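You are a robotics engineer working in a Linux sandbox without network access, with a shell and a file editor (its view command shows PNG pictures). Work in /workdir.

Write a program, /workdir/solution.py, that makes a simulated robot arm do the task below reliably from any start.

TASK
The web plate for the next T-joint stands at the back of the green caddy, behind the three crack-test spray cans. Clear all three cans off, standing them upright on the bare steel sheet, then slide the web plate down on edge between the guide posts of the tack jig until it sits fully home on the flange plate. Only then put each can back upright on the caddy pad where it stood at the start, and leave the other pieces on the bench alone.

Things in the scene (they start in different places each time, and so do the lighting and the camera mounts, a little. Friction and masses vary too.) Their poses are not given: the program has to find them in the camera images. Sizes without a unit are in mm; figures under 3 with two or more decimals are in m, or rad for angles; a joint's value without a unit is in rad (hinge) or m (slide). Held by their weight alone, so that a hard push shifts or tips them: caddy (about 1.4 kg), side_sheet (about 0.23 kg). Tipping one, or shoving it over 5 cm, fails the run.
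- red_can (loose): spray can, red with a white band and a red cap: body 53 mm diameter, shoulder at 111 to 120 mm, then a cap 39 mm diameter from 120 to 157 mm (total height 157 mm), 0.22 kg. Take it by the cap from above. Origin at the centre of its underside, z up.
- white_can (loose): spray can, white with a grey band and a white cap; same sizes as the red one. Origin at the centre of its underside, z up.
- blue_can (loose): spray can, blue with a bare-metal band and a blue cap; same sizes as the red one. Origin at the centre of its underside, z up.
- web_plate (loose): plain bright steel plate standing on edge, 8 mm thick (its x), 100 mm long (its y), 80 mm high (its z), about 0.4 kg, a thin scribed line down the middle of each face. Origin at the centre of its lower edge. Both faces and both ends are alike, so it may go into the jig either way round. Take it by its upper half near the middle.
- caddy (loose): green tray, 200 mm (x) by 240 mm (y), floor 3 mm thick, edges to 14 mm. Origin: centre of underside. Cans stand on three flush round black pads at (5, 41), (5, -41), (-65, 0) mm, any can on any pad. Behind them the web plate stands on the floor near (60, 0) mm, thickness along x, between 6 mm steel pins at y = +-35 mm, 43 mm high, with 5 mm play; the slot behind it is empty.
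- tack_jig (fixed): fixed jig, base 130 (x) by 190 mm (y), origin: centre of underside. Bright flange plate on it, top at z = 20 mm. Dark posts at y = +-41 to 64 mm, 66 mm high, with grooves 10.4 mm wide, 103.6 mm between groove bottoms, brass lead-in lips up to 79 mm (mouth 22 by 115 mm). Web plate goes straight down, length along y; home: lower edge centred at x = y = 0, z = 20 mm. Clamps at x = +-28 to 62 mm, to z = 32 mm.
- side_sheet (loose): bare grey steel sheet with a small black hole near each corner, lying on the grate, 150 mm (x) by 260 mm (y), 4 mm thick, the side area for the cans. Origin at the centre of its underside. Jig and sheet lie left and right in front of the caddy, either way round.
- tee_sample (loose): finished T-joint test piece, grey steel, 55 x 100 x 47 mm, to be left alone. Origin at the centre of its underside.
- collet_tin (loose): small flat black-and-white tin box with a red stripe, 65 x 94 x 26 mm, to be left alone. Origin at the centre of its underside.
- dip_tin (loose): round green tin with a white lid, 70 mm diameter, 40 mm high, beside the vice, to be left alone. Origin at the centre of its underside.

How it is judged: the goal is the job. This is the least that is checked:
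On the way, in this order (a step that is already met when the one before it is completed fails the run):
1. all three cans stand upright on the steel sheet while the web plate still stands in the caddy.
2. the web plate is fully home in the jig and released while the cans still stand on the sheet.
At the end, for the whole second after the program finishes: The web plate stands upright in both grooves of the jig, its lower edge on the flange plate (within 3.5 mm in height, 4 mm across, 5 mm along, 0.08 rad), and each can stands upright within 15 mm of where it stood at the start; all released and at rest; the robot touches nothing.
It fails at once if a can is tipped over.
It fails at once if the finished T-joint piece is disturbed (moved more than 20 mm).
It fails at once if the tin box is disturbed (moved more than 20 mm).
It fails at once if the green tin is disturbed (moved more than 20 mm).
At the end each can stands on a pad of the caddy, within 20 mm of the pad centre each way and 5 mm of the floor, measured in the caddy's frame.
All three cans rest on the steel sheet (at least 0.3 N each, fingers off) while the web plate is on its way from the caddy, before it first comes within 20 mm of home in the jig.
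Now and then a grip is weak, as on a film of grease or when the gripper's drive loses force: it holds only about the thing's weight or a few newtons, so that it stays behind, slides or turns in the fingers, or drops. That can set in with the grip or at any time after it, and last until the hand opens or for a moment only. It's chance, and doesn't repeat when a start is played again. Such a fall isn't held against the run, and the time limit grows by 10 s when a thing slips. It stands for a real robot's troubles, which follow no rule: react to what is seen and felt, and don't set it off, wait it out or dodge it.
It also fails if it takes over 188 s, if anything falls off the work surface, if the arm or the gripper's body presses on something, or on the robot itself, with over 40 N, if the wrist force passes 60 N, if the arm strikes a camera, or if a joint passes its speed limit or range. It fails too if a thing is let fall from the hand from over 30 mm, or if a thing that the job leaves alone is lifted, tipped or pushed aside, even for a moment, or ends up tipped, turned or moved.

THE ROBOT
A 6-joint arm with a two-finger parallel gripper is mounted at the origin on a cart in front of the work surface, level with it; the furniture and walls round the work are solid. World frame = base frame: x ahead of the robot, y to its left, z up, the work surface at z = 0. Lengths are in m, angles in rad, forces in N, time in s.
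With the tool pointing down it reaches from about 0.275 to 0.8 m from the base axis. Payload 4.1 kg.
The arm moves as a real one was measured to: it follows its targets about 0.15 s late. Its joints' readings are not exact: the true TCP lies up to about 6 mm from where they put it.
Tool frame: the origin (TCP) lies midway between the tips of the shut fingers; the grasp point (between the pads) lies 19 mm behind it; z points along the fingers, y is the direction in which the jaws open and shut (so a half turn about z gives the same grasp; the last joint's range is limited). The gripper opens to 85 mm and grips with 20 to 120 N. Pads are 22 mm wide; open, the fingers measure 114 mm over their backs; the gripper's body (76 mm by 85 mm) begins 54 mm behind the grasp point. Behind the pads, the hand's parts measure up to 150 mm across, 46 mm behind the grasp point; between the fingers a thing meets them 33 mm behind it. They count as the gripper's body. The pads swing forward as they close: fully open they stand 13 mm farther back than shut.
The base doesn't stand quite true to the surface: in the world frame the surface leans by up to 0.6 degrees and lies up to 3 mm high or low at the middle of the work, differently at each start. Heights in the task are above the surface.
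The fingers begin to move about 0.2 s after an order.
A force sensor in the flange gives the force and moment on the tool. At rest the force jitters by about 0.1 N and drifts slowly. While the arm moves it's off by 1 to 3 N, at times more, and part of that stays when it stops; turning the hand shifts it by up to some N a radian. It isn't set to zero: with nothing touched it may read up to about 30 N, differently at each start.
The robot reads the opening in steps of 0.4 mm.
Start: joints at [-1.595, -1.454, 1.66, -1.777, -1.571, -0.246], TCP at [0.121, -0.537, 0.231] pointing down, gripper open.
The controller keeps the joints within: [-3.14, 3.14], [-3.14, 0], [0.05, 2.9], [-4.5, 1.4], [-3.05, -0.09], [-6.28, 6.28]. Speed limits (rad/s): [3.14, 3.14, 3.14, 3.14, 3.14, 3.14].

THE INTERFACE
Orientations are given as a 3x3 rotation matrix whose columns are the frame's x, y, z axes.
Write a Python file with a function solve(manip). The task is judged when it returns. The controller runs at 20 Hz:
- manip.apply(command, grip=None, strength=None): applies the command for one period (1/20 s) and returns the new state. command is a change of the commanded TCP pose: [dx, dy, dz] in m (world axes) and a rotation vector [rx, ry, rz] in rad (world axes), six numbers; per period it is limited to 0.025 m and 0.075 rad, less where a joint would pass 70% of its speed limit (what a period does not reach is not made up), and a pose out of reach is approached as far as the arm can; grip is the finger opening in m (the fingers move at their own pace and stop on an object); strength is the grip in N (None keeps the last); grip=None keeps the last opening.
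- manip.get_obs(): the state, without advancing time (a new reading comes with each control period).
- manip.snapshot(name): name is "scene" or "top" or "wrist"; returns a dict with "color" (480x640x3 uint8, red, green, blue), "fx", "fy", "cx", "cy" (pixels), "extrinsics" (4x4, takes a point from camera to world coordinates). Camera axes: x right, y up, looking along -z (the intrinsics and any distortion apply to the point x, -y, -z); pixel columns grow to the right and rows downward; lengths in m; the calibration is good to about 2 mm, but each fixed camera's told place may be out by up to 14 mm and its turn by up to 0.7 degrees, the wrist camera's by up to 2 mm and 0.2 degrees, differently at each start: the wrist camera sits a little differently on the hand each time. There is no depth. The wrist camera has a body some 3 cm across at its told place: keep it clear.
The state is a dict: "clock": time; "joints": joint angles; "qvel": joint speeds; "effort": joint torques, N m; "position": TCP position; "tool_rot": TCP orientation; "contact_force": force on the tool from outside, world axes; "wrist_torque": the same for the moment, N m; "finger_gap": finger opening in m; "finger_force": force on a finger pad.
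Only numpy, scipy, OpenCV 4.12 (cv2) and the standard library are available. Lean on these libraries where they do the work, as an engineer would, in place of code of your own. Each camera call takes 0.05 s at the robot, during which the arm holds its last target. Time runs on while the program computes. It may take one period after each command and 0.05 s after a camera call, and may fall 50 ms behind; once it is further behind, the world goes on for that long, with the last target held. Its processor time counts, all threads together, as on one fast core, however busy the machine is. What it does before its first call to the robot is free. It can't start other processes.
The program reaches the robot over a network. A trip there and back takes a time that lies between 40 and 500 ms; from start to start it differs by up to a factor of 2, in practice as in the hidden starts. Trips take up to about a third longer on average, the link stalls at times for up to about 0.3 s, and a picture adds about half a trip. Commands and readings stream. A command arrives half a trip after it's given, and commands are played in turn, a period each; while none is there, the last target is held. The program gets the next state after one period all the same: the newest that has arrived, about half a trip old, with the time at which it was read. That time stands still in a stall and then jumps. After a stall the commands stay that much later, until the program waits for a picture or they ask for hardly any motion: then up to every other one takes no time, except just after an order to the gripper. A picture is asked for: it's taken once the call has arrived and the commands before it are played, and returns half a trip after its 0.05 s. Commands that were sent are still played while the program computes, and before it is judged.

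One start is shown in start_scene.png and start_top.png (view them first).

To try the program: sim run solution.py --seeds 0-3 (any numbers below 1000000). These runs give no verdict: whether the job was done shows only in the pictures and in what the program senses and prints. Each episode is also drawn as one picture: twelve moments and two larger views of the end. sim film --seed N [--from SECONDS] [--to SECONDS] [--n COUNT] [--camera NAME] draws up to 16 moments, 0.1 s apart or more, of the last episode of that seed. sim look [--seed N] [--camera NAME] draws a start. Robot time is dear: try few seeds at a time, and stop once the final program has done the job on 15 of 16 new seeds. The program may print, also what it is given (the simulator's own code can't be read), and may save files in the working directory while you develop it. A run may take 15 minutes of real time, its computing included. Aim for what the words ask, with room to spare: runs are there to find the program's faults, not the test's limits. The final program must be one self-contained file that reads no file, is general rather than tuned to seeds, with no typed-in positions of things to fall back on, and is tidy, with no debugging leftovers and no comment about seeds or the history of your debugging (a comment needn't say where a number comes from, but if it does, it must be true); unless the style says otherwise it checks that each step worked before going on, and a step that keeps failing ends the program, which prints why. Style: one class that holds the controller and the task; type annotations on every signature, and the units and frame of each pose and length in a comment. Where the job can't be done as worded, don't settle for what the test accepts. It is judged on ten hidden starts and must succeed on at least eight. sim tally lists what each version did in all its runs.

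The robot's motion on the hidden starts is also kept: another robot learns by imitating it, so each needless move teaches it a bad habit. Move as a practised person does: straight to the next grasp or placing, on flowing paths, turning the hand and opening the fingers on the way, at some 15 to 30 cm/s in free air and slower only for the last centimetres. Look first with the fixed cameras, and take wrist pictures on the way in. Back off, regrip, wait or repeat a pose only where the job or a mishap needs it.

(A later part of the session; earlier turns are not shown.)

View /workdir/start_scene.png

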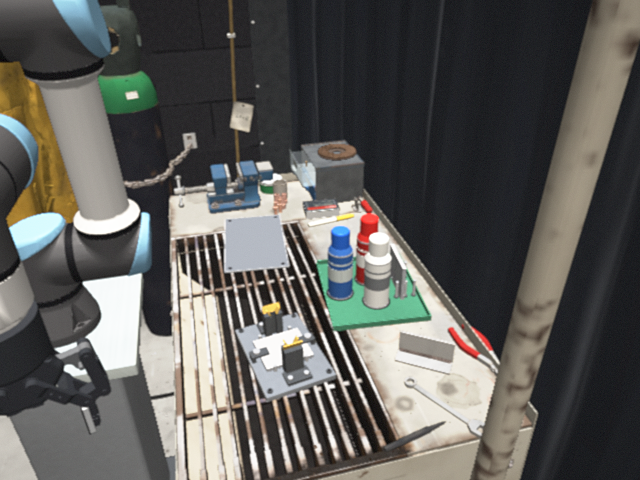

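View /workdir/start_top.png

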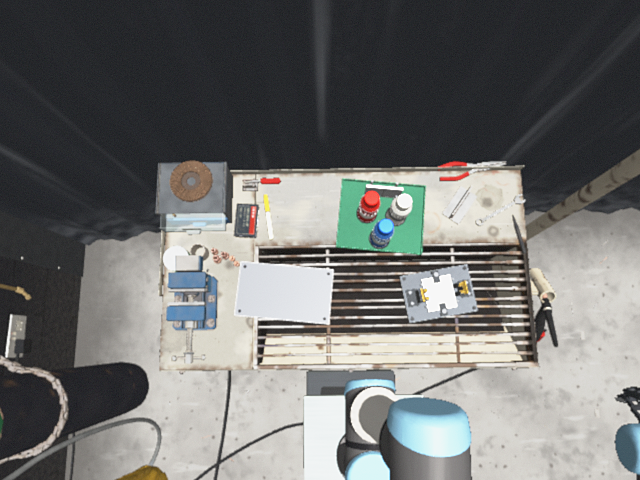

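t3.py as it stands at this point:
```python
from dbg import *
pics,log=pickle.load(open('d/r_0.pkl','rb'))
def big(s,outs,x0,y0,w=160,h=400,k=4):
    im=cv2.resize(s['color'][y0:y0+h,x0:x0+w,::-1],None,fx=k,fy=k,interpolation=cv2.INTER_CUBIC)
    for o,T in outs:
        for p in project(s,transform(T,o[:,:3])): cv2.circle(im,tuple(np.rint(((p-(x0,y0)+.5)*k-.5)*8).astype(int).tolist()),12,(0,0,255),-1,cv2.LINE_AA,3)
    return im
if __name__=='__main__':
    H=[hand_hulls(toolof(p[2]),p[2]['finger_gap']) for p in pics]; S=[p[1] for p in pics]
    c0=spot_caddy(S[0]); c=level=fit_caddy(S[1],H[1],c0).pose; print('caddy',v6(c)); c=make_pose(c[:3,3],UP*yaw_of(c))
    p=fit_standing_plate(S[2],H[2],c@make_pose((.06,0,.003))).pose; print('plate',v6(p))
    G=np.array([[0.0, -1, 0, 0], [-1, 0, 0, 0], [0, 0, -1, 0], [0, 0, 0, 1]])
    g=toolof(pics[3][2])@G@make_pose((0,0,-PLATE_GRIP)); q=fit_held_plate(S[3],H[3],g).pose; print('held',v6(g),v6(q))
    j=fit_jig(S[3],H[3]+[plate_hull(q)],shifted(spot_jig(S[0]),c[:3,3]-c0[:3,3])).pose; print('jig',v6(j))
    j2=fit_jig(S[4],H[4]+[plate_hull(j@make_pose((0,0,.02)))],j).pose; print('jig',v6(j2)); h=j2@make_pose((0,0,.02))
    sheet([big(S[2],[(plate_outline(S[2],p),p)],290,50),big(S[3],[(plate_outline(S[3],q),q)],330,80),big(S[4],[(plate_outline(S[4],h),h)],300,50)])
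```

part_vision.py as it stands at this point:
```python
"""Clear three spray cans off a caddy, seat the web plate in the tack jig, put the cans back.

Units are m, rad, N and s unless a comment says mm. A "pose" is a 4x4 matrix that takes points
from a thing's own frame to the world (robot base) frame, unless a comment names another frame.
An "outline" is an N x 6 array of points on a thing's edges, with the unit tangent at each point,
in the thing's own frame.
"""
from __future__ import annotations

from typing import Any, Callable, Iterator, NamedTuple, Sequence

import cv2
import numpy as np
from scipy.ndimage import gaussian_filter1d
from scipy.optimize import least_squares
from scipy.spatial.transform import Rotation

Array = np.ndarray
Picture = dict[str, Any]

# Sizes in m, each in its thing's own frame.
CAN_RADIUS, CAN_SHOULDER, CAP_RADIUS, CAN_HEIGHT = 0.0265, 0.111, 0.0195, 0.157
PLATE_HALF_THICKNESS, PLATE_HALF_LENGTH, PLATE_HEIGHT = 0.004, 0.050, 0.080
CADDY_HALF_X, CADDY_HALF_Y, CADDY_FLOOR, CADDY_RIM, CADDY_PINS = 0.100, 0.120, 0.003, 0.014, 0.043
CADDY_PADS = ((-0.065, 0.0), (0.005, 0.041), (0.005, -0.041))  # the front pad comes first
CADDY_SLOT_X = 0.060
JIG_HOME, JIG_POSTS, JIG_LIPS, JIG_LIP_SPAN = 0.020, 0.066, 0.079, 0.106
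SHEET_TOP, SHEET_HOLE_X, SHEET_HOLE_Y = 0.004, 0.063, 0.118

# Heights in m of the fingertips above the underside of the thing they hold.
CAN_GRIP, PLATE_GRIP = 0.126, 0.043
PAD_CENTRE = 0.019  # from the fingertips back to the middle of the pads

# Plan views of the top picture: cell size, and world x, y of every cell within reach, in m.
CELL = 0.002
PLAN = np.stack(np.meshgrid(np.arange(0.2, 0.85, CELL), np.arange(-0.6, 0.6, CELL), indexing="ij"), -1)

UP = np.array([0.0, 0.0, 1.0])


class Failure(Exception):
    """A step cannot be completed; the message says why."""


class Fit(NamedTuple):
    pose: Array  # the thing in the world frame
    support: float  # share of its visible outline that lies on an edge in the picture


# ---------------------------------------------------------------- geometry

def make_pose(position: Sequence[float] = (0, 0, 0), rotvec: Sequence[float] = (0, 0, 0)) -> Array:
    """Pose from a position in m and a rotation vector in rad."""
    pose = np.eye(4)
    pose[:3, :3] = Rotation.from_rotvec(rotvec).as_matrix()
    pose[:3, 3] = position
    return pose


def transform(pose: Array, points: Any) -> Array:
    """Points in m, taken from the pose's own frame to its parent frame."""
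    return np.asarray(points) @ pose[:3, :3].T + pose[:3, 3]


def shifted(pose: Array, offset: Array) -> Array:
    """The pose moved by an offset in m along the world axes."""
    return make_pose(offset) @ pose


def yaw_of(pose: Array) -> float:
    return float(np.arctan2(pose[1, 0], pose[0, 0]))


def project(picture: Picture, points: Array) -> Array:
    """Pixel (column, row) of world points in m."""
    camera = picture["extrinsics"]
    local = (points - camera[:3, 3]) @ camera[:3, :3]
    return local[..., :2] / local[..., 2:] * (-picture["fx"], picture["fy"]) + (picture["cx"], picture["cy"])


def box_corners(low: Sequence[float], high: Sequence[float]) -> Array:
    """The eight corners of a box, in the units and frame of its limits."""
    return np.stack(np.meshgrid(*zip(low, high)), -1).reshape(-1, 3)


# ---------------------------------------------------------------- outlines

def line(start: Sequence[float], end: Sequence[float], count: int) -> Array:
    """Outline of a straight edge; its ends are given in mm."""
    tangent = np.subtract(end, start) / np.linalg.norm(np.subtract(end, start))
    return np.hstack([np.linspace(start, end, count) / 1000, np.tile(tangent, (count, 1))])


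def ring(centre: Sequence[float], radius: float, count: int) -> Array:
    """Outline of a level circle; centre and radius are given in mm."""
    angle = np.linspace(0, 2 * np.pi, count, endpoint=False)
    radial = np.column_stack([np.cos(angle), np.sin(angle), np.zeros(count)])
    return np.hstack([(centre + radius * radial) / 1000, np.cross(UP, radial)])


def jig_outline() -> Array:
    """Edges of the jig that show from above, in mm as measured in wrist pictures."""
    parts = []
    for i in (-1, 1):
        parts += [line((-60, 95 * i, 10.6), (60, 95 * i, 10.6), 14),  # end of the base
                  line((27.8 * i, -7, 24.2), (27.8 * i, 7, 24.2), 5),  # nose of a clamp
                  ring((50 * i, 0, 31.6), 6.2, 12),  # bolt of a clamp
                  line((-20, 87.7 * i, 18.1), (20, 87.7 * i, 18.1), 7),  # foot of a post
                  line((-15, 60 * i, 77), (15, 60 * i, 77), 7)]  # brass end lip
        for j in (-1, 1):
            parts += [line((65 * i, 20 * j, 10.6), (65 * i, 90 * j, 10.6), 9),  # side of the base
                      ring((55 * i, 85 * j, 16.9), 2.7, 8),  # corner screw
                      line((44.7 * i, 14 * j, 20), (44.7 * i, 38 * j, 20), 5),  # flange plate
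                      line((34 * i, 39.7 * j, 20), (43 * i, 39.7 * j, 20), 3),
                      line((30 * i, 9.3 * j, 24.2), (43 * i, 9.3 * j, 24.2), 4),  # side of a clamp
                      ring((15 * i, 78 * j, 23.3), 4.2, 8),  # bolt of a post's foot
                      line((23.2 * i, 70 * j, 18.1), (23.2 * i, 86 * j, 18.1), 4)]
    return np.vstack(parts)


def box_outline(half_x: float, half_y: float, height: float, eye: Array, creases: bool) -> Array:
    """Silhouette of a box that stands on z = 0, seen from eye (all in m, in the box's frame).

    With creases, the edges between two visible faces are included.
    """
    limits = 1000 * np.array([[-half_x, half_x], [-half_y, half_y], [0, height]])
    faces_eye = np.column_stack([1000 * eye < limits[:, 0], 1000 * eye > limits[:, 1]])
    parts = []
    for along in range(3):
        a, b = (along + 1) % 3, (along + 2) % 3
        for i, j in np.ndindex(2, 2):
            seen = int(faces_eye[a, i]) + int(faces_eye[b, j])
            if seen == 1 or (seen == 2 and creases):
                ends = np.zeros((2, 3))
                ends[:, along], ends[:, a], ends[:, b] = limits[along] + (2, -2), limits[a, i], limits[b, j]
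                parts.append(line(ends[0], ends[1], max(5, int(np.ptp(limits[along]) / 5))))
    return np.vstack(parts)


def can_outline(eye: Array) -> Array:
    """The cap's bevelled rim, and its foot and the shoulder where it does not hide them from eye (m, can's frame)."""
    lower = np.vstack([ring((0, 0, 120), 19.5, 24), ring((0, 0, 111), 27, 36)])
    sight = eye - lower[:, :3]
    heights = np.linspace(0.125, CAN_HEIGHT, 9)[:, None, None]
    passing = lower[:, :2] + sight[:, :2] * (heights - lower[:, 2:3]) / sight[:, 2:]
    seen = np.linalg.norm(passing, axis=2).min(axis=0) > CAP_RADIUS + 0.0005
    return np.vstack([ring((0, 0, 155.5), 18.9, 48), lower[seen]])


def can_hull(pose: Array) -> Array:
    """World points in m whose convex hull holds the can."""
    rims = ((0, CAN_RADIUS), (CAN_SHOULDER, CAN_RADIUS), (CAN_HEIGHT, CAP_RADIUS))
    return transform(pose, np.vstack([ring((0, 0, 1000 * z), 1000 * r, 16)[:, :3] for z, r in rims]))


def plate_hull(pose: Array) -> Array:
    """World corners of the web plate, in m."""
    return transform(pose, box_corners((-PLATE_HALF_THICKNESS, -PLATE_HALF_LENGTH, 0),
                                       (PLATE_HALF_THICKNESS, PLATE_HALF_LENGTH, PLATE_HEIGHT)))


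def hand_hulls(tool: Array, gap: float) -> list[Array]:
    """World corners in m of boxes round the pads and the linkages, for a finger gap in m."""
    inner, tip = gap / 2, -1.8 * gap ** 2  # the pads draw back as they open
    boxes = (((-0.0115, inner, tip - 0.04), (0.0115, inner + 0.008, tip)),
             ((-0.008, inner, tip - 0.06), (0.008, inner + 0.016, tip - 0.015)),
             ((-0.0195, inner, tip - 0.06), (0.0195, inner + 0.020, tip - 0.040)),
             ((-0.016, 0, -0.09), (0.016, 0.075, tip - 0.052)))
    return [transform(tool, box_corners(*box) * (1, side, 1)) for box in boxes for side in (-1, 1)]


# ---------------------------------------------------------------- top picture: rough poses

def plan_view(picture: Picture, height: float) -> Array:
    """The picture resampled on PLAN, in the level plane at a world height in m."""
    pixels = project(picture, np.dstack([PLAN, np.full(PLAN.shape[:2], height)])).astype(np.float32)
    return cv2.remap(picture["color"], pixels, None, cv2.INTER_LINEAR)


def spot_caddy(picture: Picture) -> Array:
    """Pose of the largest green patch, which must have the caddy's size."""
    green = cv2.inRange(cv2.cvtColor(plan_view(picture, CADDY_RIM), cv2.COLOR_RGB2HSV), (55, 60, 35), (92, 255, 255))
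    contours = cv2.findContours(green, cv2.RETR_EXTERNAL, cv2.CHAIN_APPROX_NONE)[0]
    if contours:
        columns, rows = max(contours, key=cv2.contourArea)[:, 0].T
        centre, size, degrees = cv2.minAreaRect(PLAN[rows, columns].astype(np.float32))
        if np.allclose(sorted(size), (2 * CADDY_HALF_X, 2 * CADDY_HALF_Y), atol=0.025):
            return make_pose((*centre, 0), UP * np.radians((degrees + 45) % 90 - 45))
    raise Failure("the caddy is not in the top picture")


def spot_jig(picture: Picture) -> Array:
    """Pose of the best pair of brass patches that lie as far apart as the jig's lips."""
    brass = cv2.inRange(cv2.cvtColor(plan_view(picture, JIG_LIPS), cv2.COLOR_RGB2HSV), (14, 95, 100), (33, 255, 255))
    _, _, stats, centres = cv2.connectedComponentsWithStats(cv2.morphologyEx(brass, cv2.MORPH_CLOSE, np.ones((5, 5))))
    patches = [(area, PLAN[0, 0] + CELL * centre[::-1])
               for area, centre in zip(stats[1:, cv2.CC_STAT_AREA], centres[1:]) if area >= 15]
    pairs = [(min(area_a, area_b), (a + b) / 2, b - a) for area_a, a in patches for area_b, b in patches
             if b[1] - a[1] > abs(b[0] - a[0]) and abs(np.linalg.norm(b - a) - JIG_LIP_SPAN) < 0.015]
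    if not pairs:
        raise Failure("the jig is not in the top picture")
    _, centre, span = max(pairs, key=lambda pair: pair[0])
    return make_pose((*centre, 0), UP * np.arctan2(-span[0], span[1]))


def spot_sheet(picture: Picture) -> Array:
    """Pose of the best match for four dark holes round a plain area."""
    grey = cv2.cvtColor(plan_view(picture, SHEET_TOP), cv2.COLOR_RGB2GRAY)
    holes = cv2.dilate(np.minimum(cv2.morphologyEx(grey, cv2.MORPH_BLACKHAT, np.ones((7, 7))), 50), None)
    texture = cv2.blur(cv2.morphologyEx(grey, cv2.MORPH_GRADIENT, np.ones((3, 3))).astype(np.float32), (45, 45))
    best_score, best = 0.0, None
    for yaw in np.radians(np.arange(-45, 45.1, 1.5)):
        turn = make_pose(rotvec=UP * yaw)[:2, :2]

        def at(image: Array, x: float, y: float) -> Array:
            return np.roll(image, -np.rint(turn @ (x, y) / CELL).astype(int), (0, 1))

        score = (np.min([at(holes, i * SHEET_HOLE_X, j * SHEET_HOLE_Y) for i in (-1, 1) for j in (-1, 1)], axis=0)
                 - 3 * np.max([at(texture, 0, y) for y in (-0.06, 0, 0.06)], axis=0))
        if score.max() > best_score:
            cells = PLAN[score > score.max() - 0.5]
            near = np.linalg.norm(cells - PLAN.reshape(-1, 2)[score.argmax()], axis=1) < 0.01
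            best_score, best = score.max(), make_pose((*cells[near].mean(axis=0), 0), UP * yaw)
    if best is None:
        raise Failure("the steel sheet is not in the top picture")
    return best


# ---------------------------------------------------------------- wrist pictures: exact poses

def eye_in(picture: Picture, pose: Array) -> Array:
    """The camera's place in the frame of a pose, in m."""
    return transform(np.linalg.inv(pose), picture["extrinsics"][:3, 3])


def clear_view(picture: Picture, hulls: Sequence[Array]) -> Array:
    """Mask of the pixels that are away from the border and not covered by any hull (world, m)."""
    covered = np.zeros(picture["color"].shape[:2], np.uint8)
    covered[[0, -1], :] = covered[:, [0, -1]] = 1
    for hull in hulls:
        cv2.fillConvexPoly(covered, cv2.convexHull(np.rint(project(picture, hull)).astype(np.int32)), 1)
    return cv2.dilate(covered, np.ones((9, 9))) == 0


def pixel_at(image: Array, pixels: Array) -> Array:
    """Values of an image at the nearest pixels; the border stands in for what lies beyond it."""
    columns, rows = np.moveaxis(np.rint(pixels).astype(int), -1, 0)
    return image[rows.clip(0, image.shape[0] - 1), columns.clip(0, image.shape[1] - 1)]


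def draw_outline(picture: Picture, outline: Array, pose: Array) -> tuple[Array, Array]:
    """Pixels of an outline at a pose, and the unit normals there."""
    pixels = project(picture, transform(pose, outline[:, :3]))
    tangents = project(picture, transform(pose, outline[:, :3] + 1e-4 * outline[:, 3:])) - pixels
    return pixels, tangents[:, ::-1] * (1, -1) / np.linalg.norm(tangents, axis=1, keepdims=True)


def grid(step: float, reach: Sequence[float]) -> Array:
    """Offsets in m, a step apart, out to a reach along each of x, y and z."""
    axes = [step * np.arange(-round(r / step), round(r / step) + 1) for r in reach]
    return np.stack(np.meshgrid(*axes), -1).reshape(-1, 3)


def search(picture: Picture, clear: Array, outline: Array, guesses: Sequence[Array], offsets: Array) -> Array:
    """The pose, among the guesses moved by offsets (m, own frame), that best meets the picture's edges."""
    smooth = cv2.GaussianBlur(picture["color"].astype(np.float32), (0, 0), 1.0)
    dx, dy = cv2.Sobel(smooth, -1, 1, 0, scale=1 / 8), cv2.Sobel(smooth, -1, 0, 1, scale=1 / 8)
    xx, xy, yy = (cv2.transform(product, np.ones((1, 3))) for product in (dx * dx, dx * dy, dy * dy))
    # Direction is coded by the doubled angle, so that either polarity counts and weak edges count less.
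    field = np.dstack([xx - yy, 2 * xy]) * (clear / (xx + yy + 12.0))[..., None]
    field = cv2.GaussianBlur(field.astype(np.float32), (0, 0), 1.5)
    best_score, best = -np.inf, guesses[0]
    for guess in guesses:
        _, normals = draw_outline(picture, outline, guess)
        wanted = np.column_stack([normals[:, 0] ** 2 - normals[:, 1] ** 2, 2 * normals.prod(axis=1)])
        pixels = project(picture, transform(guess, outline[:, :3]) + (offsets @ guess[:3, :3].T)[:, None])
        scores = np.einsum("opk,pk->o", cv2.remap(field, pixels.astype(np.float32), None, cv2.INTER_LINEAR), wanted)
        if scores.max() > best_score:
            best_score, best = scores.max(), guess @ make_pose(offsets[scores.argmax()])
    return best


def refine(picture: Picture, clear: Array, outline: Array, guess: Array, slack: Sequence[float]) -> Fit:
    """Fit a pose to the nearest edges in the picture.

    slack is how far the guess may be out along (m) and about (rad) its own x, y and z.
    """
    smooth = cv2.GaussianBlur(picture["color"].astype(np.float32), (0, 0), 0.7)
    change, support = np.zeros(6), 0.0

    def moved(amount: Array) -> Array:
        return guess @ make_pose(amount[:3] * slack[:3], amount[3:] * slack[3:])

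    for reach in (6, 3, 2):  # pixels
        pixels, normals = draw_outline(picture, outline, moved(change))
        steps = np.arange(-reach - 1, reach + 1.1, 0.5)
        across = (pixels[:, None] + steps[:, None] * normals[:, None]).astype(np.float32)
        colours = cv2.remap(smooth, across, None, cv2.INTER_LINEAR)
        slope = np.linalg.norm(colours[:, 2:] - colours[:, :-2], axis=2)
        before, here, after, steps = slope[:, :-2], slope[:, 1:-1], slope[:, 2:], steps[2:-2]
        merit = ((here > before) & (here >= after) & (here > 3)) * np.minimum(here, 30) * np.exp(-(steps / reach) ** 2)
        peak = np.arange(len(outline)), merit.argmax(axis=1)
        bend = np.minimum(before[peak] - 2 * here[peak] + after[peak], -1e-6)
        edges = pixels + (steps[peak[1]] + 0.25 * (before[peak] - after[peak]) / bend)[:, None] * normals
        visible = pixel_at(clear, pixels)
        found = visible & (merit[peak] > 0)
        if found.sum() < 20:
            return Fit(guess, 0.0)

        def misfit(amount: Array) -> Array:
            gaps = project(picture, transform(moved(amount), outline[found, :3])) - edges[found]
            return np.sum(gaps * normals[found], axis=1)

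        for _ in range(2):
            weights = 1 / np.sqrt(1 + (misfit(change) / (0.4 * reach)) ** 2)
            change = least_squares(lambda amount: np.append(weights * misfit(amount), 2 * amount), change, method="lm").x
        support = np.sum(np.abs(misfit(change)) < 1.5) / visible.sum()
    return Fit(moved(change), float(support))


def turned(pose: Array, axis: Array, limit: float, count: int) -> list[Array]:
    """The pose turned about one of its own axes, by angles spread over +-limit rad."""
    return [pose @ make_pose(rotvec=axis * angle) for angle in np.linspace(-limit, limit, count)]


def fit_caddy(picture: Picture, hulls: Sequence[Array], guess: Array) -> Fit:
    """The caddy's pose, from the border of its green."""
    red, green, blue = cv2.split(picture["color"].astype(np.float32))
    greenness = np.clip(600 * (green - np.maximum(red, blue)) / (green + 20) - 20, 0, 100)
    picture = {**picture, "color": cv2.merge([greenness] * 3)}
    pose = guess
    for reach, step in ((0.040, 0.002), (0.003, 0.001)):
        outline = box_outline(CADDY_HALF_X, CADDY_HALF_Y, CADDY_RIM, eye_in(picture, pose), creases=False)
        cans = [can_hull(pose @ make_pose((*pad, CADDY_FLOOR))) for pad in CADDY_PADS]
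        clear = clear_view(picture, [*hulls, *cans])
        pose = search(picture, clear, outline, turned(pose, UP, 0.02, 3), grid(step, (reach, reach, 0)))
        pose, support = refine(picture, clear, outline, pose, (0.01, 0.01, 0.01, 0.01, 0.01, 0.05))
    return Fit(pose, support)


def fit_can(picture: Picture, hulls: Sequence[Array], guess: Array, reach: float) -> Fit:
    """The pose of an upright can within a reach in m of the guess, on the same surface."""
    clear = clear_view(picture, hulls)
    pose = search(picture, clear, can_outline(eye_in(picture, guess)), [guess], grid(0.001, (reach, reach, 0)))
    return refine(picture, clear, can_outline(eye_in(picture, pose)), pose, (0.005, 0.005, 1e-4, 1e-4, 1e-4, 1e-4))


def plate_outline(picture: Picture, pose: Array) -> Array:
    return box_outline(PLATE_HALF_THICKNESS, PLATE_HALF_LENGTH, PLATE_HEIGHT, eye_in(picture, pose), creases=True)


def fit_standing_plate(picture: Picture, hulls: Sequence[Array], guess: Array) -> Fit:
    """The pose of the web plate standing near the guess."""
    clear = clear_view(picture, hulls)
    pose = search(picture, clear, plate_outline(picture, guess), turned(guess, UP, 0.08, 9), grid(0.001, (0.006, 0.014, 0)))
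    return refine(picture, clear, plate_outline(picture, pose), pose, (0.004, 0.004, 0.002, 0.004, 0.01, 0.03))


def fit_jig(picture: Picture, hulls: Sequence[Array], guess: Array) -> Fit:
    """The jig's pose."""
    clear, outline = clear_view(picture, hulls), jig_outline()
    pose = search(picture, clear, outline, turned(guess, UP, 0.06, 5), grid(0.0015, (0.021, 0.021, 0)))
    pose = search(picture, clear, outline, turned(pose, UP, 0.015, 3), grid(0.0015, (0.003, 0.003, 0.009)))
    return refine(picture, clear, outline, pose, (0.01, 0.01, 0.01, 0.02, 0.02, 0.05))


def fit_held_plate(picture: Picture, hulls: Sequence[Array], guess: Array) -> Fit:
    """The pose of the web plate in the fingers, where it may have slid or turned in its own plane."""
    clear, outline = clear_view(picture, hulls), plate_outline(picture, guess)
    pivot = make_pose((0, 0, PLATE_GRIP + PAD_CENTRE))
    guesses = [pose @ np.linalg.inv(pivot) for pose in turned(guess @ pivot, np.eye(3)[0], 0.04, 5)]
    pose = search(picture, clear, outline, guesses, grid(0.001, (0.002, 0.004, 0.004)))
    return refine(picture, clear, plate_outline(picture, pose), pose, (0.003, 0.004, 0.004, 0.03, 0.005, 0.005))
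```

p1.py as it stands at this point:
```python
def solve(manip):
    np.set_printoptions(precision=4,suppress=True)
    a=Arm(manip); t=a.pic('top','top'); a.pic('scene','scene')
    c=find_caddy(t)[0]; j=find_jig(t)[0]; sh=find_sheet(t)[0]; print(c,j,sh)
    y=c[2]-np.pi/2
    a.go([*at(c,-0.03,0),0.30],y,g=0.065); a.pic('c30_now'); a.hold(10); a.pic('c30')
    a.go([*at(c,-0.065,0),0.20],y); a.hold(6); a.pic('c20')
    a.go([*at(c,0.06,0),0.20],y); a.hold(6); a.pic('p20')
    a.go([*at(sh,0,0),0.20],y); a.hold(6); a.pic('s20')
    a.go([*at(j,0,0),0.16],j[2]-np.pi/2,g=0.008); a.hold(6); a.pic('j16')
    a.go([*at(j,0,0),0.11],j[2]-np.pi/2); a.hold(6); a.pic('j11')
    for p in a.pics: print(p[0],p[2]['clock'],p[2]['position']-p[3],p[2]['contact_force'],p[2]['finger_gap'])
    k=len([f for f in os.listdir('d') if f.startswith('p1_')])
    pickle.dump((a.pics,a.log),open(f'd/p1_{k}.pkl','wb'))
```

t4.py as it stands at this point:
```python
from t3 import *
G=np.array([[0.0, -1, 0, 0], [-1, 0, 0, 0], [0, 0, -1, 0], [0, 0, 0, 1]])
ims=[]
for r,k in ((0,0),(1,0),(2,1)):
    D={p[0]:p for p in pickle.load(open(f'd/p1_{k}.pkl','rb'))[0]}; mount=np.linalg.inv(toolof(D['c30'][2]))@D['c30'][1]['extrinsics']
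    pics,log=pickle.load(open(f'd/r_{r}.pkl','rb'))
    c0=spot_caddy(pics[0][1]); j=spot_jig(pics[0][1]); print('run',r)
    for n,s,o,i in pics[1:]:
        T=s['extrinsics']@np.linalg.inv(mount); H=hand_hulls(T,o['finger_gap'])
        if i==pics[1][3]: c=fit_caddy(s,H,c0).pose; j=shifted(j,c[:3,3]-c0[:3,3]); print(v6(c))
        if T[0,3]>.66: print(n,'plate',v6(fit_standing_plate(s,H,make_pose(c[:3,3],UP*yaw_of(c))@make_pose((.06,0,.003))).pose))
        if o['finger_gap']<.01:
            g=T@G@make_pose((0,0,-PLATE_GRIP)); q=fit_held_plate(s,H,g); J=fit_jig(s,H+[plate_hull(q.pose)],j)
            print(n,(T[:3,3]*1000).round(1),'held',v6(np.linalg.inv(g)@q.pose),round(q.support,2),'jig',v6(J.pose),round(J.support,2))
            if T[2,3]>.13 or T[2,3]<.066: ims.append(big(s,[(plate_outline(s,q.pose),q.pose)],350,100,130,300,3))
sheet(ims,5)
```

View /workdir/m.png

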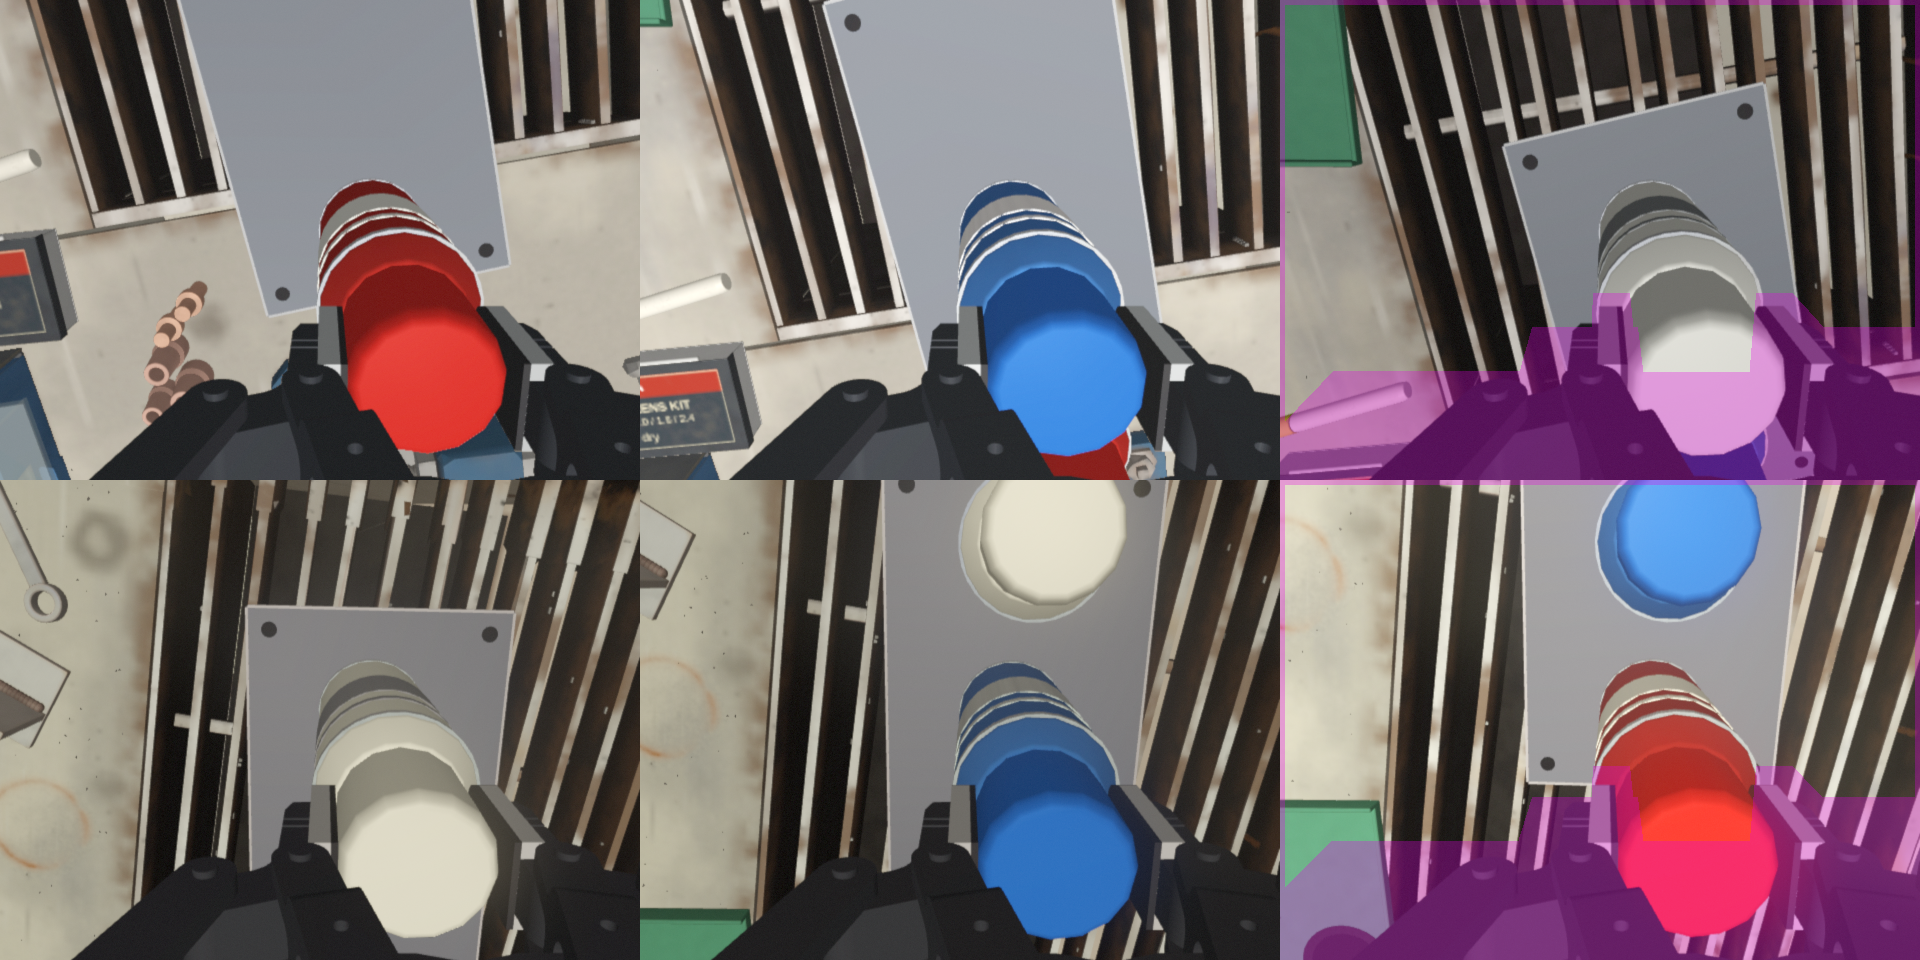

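```bash
cd /workdir; python3 - <<'E'
s=open('part_vision.py').read()
def cut(a,b,new):
    global s
    i=s.index(a); j=s.index(b,i) if b else len(s); s=s[:i]+new+s[j:]
cut('class Failure','# ---------------------------------------------------------------- geometry','')
s=s.replace('raise Failure','raise RuntimeError').replace("from typing import Any, Callable, Iterator, NamedTuple, Sequence","from typing import Any, Sequence")
s=s.replace("Picture = dict[str, Any]\n","Picture = dict[str, Any]\nFit = tuple[Array, float]  # a pose, and how well the picture's edges bear it out (0 to 1)\n")
s=s.replace("UP = np.array([0.0, 0.0, 1.0])","ACROSS, ALONG, UP = np.eye(3)")
cut('def jig_outline','def can_outline','''def jig_outline() -> Array:
    """Edges of the jig that show from above, in mm as measured in wrist pictures."""
    parts = []
    for i in (-1, 1):
        parts += [line((-60, 95 * i, 12), (60, 95 * i, 12), 14),  # end of the base
                  line((27.8 * i, -7, 25.6), (27.8 * i, 7, 25.6), 5),  # nose of a clamp
                  ring((50 * i, 0, 33), 6.2, 12),  # bolt of a clamp
                  line((-20, 87.7 * i, 19.5), (20, 87.7 * i, 19.5), 7),  # foot of a post
                  line((-15, 60 * i, 78.4), (15, 60 * i, 78.4), 7)]  # brass end lip
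        for j in (-1, 1):
            parts += [line((65 * i, 20 * j, 12), (65 * i, 90 * j, 12), 9),  # side of the base
                      ring((55 * i, 85 * j, 18.3), 2.7, 8),  # corner screw
                      line((44.9 * i, 14 * j, 20), (44.9 * i, 38 * j, 20), 5),  # flange plate
                      line((34 * i, 39.9 * j, 20), (43 * i, 39.9 * j, 20), 3),
                      line((30 * i, 9.3 * j, 25.6), (43 * i, 9.3 * j, 25.6), 4),  # side of a clamp
                      ring((15 * i, 78 * j, 24.7), 4.2, 8),  # bolt of a post's foot
                      line((23.2 * i, 70 * j, 19.5), (23.2 * i, 86 * j, 19.5), 4)]
    return np.vstack(parts)


def box_outline(half_x: float, half_y: float, height: float, eye: Array, bevel: float | None = None) -> Array:
    """Silhouette of a box that stands on z = 0, seen from eye (all in m, in the box's frame).

    With a bevel, the near edges of the top face are included too, set in by that much.
    """
    limits = 1000 * np.array([[-half_x, half_x], [-half_y, half_y], [0, height]])
    faces_eye = np.column_stack([1000 * eye < limits[:, 0], 1000 * eye > limits[:, 1]])
    parts = []
    for along in range(3):
        a, b = (along + 1) % 3, (along + 2) % 3
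        for i, j in np.ndindex(2, 2):
            ends = np.zeros((2, 3))
            ends[:, along], ends[:, a], ends[:, b] = limits[along] + (1.5, -1.5), limits[a, i], limits[b, j]
            crease = faces_eye[a, i] and faces_eye[b, j] and along != 2 and bevel is not None
            if crease:
                ends[:, 1 - along] -= 1000 * bevel * np.sign(ends[:, 1 - along])
            if crease or faces_eye[a, i] != faces_eye[b, j]:
                parts.append(line(ends[0], ends[1], max(12, int(np.ptp(limits[along]) / 5))))
    return np.vstack(parts)


def plate_outline(eye: Array) -> Array:
    """Edges of the web plate seen from eye (m, plate's frame)."""
    return box_outline(PLATE_HALF_THICKNESS, PLATE_HALF_LENGTH, PLATE_HEIGHT, eye, bevel=0.0004)


def sheet_outline() -> Array:
    """The sheet's border and its four holes."""
    parts = []
    for i in (-1, 1):
        parts += [line((75 * i, -127, 4), (75 * i, 127, 4), 40), line((-72, 130 * i, 4), (72, 130 * i, 4), 24)]
        parts += [ring((1000 * SHEET_HOLE_X * i, 1000 * SHEET_HOLE_Y * j, 4), 4.5, 16) for j in (-1, 1)]
    return np.vstack(parts)


''')
cut('def can_outline','def can_hull','''def can_outline(eye: Array) -> Array:
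    """Rims of a can that the can itself does not hide from eye (m, can's frame)."""
    lower = np.vstack([ring((0, 0, 120), 19.5, 24), ring((0, 0, 111), 27, 36), ring((0, 0, 1), 27, 36)])
    sight = eye - lower[:, :3]
    heights = np.linspace(0.125, CAN_HEIGHT, 9)[:, None, None]
    passing = lower[:, :2] + sight[:, :2] * (heights - lower[:, 2:3]) / sight[:, 2:]
    behind_cap = np.linalg.norm(passing, axis=2).min(axis=0) < CAP_RADIUS + 0.0005
    behind_body = (lower[:, 2] < CAN_SHOULDER / 2) & (np.sum(sight[:, :2] * lower[:, :2], axis=1) < 0)
    return np.vstack([ring((0, 0, 155.5), 18.9, 48), lower[~behind_cap & ~behind_body]])


''')
cut('def hand_hulls','# ---------------------------------------------------------------- top','''def hand_hulls(tool: Array, gap: float) -> list[Array]:
    """World points in m of convex hulls round the pads and the linkages, for a finger gap in m."""
    inner, tip = gap / 2, -1.8 * gap ** 2  # the pads draw back as they open
    knuckle = box_corners((-0.0195, inner + 0.004, tip - 0.052), (0.0195, inner + 0.020, tip - 0.040))
    elbow = box_corners((-0.014, inner + 0.010, tip - 0.06), (0.014, inner + 0.040, tip - 0.045))
    hulls = (box_corners((-0.0115, inner, tip - 0.04), (0.0115, inner + 0.008, tip)),
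             box_corners((-0.008, inner + 0.004, tip - 0.05), (0.008, inner + 0.016, tip - 0.015)),
             np.vstack([knuckle, box_corners((-0.0195, 0.008, -0.095), (0.0195, 0.020, -0.090))]),
             np.vstack([elbow, box_corners((-0.014, 0.030, -0.095), (0.014, 0.075, -0.090))]))
    return [transform(tool, hull * (1, side, 1)) for hull in hulls for side in (-1, 1)]


''')
cut('def eye_in',None,'''def eye_in(picture: Picture, pose: Array) -> Array:
    """The camera's place in the frame of a pose, in m."""
    return transform(np.linalg.inv(pose), picture["extrinsics"][:3, 3])


def with_edges(picture: Picture) -> Picture:
    """The picture with a smoothed copy and a map of its edges' directions added.

    Direction is coded by the doubled angle, so that either polarity counts and weak edges count less.
    """
    smooth = cv2.GaussianBlur(picture["color"].astype(np.float32), (0, 0), 0.8)
    dx, dy = cv2.Sobel(smooth, -1, 1, 0, scale=1 / 8), cv2.Sobel(smooth, -1, 0, 1, scale=1 / 8)
    xx, xy, yy = (cv2.transform(product, np.ones((1, 3))) for product in (dx * dx, dx * dy, dy * dy))
    return {**picture, "smooth": smooth, "edges": cv2.merge([part / (xx + yy + 12) for part in (xx - yy, 2 * xy)])}


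def clear_view(picture: Picture, hulls: Sequence[Array]) -> Array:
    """Mask (0 or 1) of the pixels that are away from the border and not covered by any hull (world, m)."""
    clear = np.ones(picture["color"].shape[:2], np.uint8)
    for hull in hulls:
        cv2.fillConvexPoly(clear, cv2.convexHull(np.rint(project(picture, hull)).astype(np.int32)), 0)
    return cv2.erode(clear, np.ones((7, 7)), borderValue=0)


def sample(image: Array, pixels: Array) -> Array:
    """Values of an image at a two-dimensional array of pixels; zero outside it."""
    return cv2.remap(image, pixels.astype(np.float32), None, cv2.INTER_LINEAR)


def draw_outline(picture: Picture, outline: Array, pose: Array) -> tuple[Array, Array, Array]:
    """Pixels of an outline at a pose, the unit normals there, and their directions coded as in with_edges."""
    pixels = project(picture, transform(pose, outline[:, :3]))
    tangents = project(picture, transform(pose, outline[:, :3] + 1e-4 * outline[:, 3:])) - pixels
    normals = tangents[:, ::-1] * (1, -1) / np.linalg.norm(tangents, axis=1, keepdims=True)
    return pixels, normals, np.column_stack([normals[:, 0] ** 2 - normals[:, 1] ** 2, 2 * normals.prod(axis=1)])


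def turned(pose: Array, axis: Array, limit: float, count: int, pivot: float = 0.0) -> list[Array]:
    """The pose turned by angles spread over +-limit rad about one of its axes, pivot m above its origin."""
    return [pose @ make_pose(UP * pivot, axis * angle) @ make_pose(-UP * pivot)
            for angle in np.linspace(-limit, limit, count)]


def search(picture: Picture, clear: Array, outline: Array, guesses: Sequence[Array],
           reach: Sequence[float], step: float) -> Array:
    """The pose that best meets the picture's edges, on a grid round each guess (m, along its own axes)."""
    axes = [step * np.arange(-round(r / step), round(r / step) + 1) for r in reach]
    offsets = np.stack(np.meshgrid(*axes), -1).reshape(-1, 3)
    edges = cv2.GaussianBlur(cv2.bitwise_and(picture["edges"], picture["edges"], mask=clear), (0, 0), 1.5)
    best_score, best = -np.inf, guesses[0]
    for guess in guesses:
        pixels = project(picture, transform(guess, outline[:, :3]) + (offsets @ guess[:3, :3].T)[:, None])
        scores = sample(edges, pixels).reshape(len(offsets), -1) @ draw_outline(picture, outline, guess)[2].ravel()
        if scores.max() > best_score:
            best_score, best = scores.max(), guess @ make_pose(offsets[scores.argmax()])
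    return best


def refine(picture: Picture, clear: Array, outline: Array, guess: Array, slack: Sequence[float]) -> Fit:
    """Fit a pose to the nearest edges in the picture.

    slack is how far the guess may be out along (m) and about (rad) its own x, y and z.
    """
    def moved(amount: Array) -> Array:
        return guess @ make_pose(amount[:3] * slack[:3], amount[3:] * slack[3:])

    change = np.zeros(6)
    for reach in (5, 3, 2):  # pixels
        pixels, normals, _ = draw_outline(picture, outline, moved(change))
        steps = np.arange(-reach - 1, reach + 1.1, 0.5)
        colours = sample(picture["smooth"], pixels[:, None] + steps[:, None] * normals[:, None])
        slope = np.linalg.norm(colours[:, 2:] - colours[:, :-2], axis=2)
        before, here, after, steps = slope[:, :-2], slope[:, 1:-1], slope[:, 2:], steps[2:-2]
        is_peak = (here > before) & (here >= after) & (here > 3)
        merit = is_peak * np.minimum(here, 30) * np.exp(-(steps / reach) ** 2)
        peak = np.arange(len(outline)), merit.argmax(axis=1)
        bend = np.minimum(before[peak] - 2 * here[peak] + after[peak], -1e-6)
        edges = pixels + (steps[peak[1]] + 0.25 * (before[peak] - after[peak]) / bend)[:, None] * normals
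        visible = sample(clear, pixels[None])[0] > 0
        found = visible & (merit[peak] > 0)
        if found.sum() < 30:
            return guess, 0.0

        def misfit(amount: Array) -> Array:
            gaps = project(picture, transform(moved(amount), outline[found, :3])) - edges[found]
            return np.sum(gaps * normals[found], axis=1)

        for _ in range(2):
            weights = 1 / np.sqrt(1 + (misfit(change) / (0.4 * reach)) ** 2)
            change = least_squares(lambda amount: np.append(weights * misfit(amount), 2 * amount),
                                   change, method="lm", xtol=1e-3).x
    pixels, _, directions = draw_outline(picture, outline[visible], moved(change))
    return moved(change), float(np.mean(np.sum(sample(picture["edges"], pixels[None])[0] * directions, axis=1)))


def fit_caddy(picture: Picture, hulls: Sequence[Array], guess: Array) -> Fit:
    """The caddy's pose, from the border of its green."""
    red, green, blue = cv2.split(picture["smooth"])
    greenness = np.clip(600 * (green - np.maximum(red, blue)) / (green + 20) - 20, 0, 100)
    picture = with_edges({**picture, "color": cv2.merge([greenness] * 3)})
    pose = guess
    for reach, step in ((0.044, 0.002), (0.003, 0.001)):
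        outline = box_outline(CADDY_HALF_X, CADDY_HALF_Y, CADDY_RIM, eye_in(picture, pose))
        clear = clear_view(picture, [*hulls, *(can_hull(pose @ make_pose((*pad, CADDY_FLOOR))) for pad in CADDY_PADS)])
        pose = search(picture, clear, outline, turned(pose, UP, 0.02, 3), (reach, reach, 0), step)
        pose, support = refine(picture, clear, outline, pose, (0.01, 0.01, 0.01, 0.01, 0.01, 0.05))
    return pose, support


def fit_sheet(picture: Picture, hulls: Sequence[Array], guess: Array) -> Fit:
    """The sheet's pose, within about 20 mm of the guess."""
    clear, outline = clear_view(picture, hulls), sheet_outline()
    pose = search(picture, clear, outline, turned(guess, UP, 0.04, 5), (0.018, 0.018, 0.004), 0.002)
    pose = search(picture, clear, outline, turned(pose, UP, 0.01, 3), (0.002, 0.002, 0.006), 0.001)
    return refine(picture, clear, outline, pose, (0.01, 0.01, 0.01, 0.005, 0.005, 0.05))


def fit_jig(picture: Picture, hulls: Sequence[Array], guess: Array) -> Fit:
    """The jig's pose, within about 20 mm of the guess."""
    clear, outline = clear_view(picture, hulls), jig_outline()
    pose = search(picture, clear, outline, turned(guess, UP, 0.075, 7), (0.021, 0.021, 0), 0.0015)
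    pose = search(picture, clear, outline, turned(pose, UP, 0.015, 3), (0.003, 0.003, 0.009), 0.0015)
    return refine(picture, clear, outline, pose, (0.01, 0.01, 0.01, 0.02, 0.02, 0.05))


def fit_standing_can(picture: Picture, hulls: Sequence[Array], guess: Array, reach: float) -> Fit:
    """The pose of an upright can within a reach in m of the guess, at about the same height."""
    clear, pose = clear_view(picture, hulls), guess
    for within, step in ((reach, 0.0015), (0.002, 0.0005)):
        pose = search(picture, clear, can_outline(eye_in(picture, pose)), [pose], (within, within, 0), step)
    return refine(picture, clear, can_outline(eye_in(picture, pose)), pose, (0.005, 0.005, 0.001, 1e-4, 1e-4, 1e-4))


def fit_standing_plate(picture: Picture, hulls: Sequence[Array], guess: Array, reach: Sequence[float]) -> Fit:
    """The pose of the web plate standing on edge within a reach of the guess (m, along its own axes)."""
    clear, outline = clear_view(picture, hulls), plate_outline(eye_in(picture, guess))
    pose = search(picture, clear, outline, turned(guess, UP, 0.08, 9), reach, 0.001)
    outline = plate_outline(eye_in(picture, pose))
    return refine(picture, clear, outline, pose, (0.004, 0.004, 0.002, 0.004, 0.01, 0.03))


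def fit_held(picture: Picture, hulls: Sequence[Array], outline: Array, guess: Array, grip: float) -> Fit:
    """The pose of a thing in the fingers, which may have slid down or turned about the pads.

    grip is the height in m above its underside at which the fingertips took it.
    """
    clear, pivot = clear_view(picture, hulls), grip + PAD_CENTRE
    pose = search(picture, clear, outline, [guess], (0.002, 0.002, 0.002), 0.001)
    slid = [pose @ make_pose(-UP * drop) for drop in np.arange(0, 0.034, 0.002)]
    pose = search(picture, clear, outline, [turn for each in slid for turn in turned(each, ACROSS, 0.2, 11, pivot)],
                  (0.001, 0.003, 0), 0.001)
    pose = search(picture, clear, outline, turned(pose, ACROSS, 0.02, 5, pivot), (0.001, 0.001, 0.002), 0.0005)
    return refine(picture, clear, outline, pose, (0.003, 0.004, 0.004, 0.03, 0.005, 0.003))
''')
open('part_vision.py','w').write(s)
E
cat > t5.py <<'E'
from t3 import *
G=np.array([[0.0, -1, 0, 0], [-1, 0, 0, 0], [0, 0, -1, 0], [0, 0, 0, 1]])
ims=[];inv=np.linalg.inv
def lev(c): return make_pose(c[:3,3],UP*yaw_of(c))
for r,k in ((0,0),(1,0),(2,1)):
    D={p[0]:p for p in pickle.load(open(f'd/p1_{k}.pkl','rb'))[0]}; mount=inv(toolof(D['c30'][2]))@D['c30'][1]['extrinsics']
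    pics,log=pickle.load(open(f'd/r_{r}.pkl','rb'))
    c0=spot_caddy(pics[0][1]); j=spot_jig(pics[0][1]); sh=spot_sheet(pics[0][1]); print('run',r); prev=[]
    for n,s,o,i in pics[1:]:
        t0=time.time(); s=with_edges(s);T=s['extrinsics']@inv(mount); H=hand_hulls(T,o['finger_gap'])
        if i==pics[1][3]:
            c,su=fit_caddy(s,H,c0); j=shifted(j,c[:3,3]-c0[:3,3]); sh=shifted(sh,c[:3,3]-c0[:3,3]); print('caddy',v6(c),su,'sheet guess',v6(sh)); c=lev(c)
            for p in CADDY_PADS: f=fit_standing_can(s,H,c@make_pose((*p,.003)),.008); print('  can',v6(inv(c)@f[0]),f[1])
            print('  false',[round(fit_standing_can(s,H,c@make_pose((*p,.003)),.03)[1],2) for p in ((-.16,-.05),(-.1,-.11),(.07,-.1),(.1,0))])
        elif T[0,3]>.66: f=fit_standing_plate(s,H,c@make_pose((.06,0,.003)),(.006,.014,0)); print(n,'plate',v6(f[0]),f[1])
        elif o['finger_gap']<.01:
            if T[2,3]<.12: continue
            g=T@G@make_pose((0,0,-PLATE_GRIP)); q=fit_held(s,H,plate_outline(eye_in(s,g)),g,PLATE_GRIP); J=fit_jig(s,H+[plate_hull(q[0])],j); j=J[0]
            print(n,(T[:3,3]*1000).round(1),'held',v6(inv(g)@q[0]),round(q[1],2),'jig',v6(J[0]),round(J[1],2))
        elif o['finger_gap']<.04:
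            g=T@G@make_pose((0,0,-CAN_GRIP)); q=fit_held(s,H,can_outline(eye_in(s,g)),g,CAN_GRIP); J=fit_sheet(s,H+[can_hull(q[0])]+prev,sh); prev.append(can_hull(shifted(q[0],-UP*.035)))
            print(n,'held',v6(inv(g)@q[0]),round(q[1],2),'sheet',v6(J[0]),round(J[1],2), 'spot z',transform(J[0],[(0,y,.004+.126) for y in (.076,0,-.076)])[:,2]*1000)
            im=canvas(s,H); dots(im,s,can_outline(eye_in(s,g)),q[0]); dots(im,s,sheet_outline(),J[0],(0,0,255)); ims.append(im)
        elif T[0,3]<.5:
            h=j@make_pose((0,0,.02)); j2=fit_jig(s,H+[plate_hull(h)],j)[0]; f=fit_standing_plate(s,H,j2@make_pose((0,0,.02)),(.003,.004,.003)); print(n,'home',v6(inv(j2)@f[0]),f[1])
        print('     t',round(time.time()-t0,2))
sheet(ims)
E
python3 t5.py
```

View /workdir/m.png

```text
bash:  1500 Killed                     python3 t5.py
```

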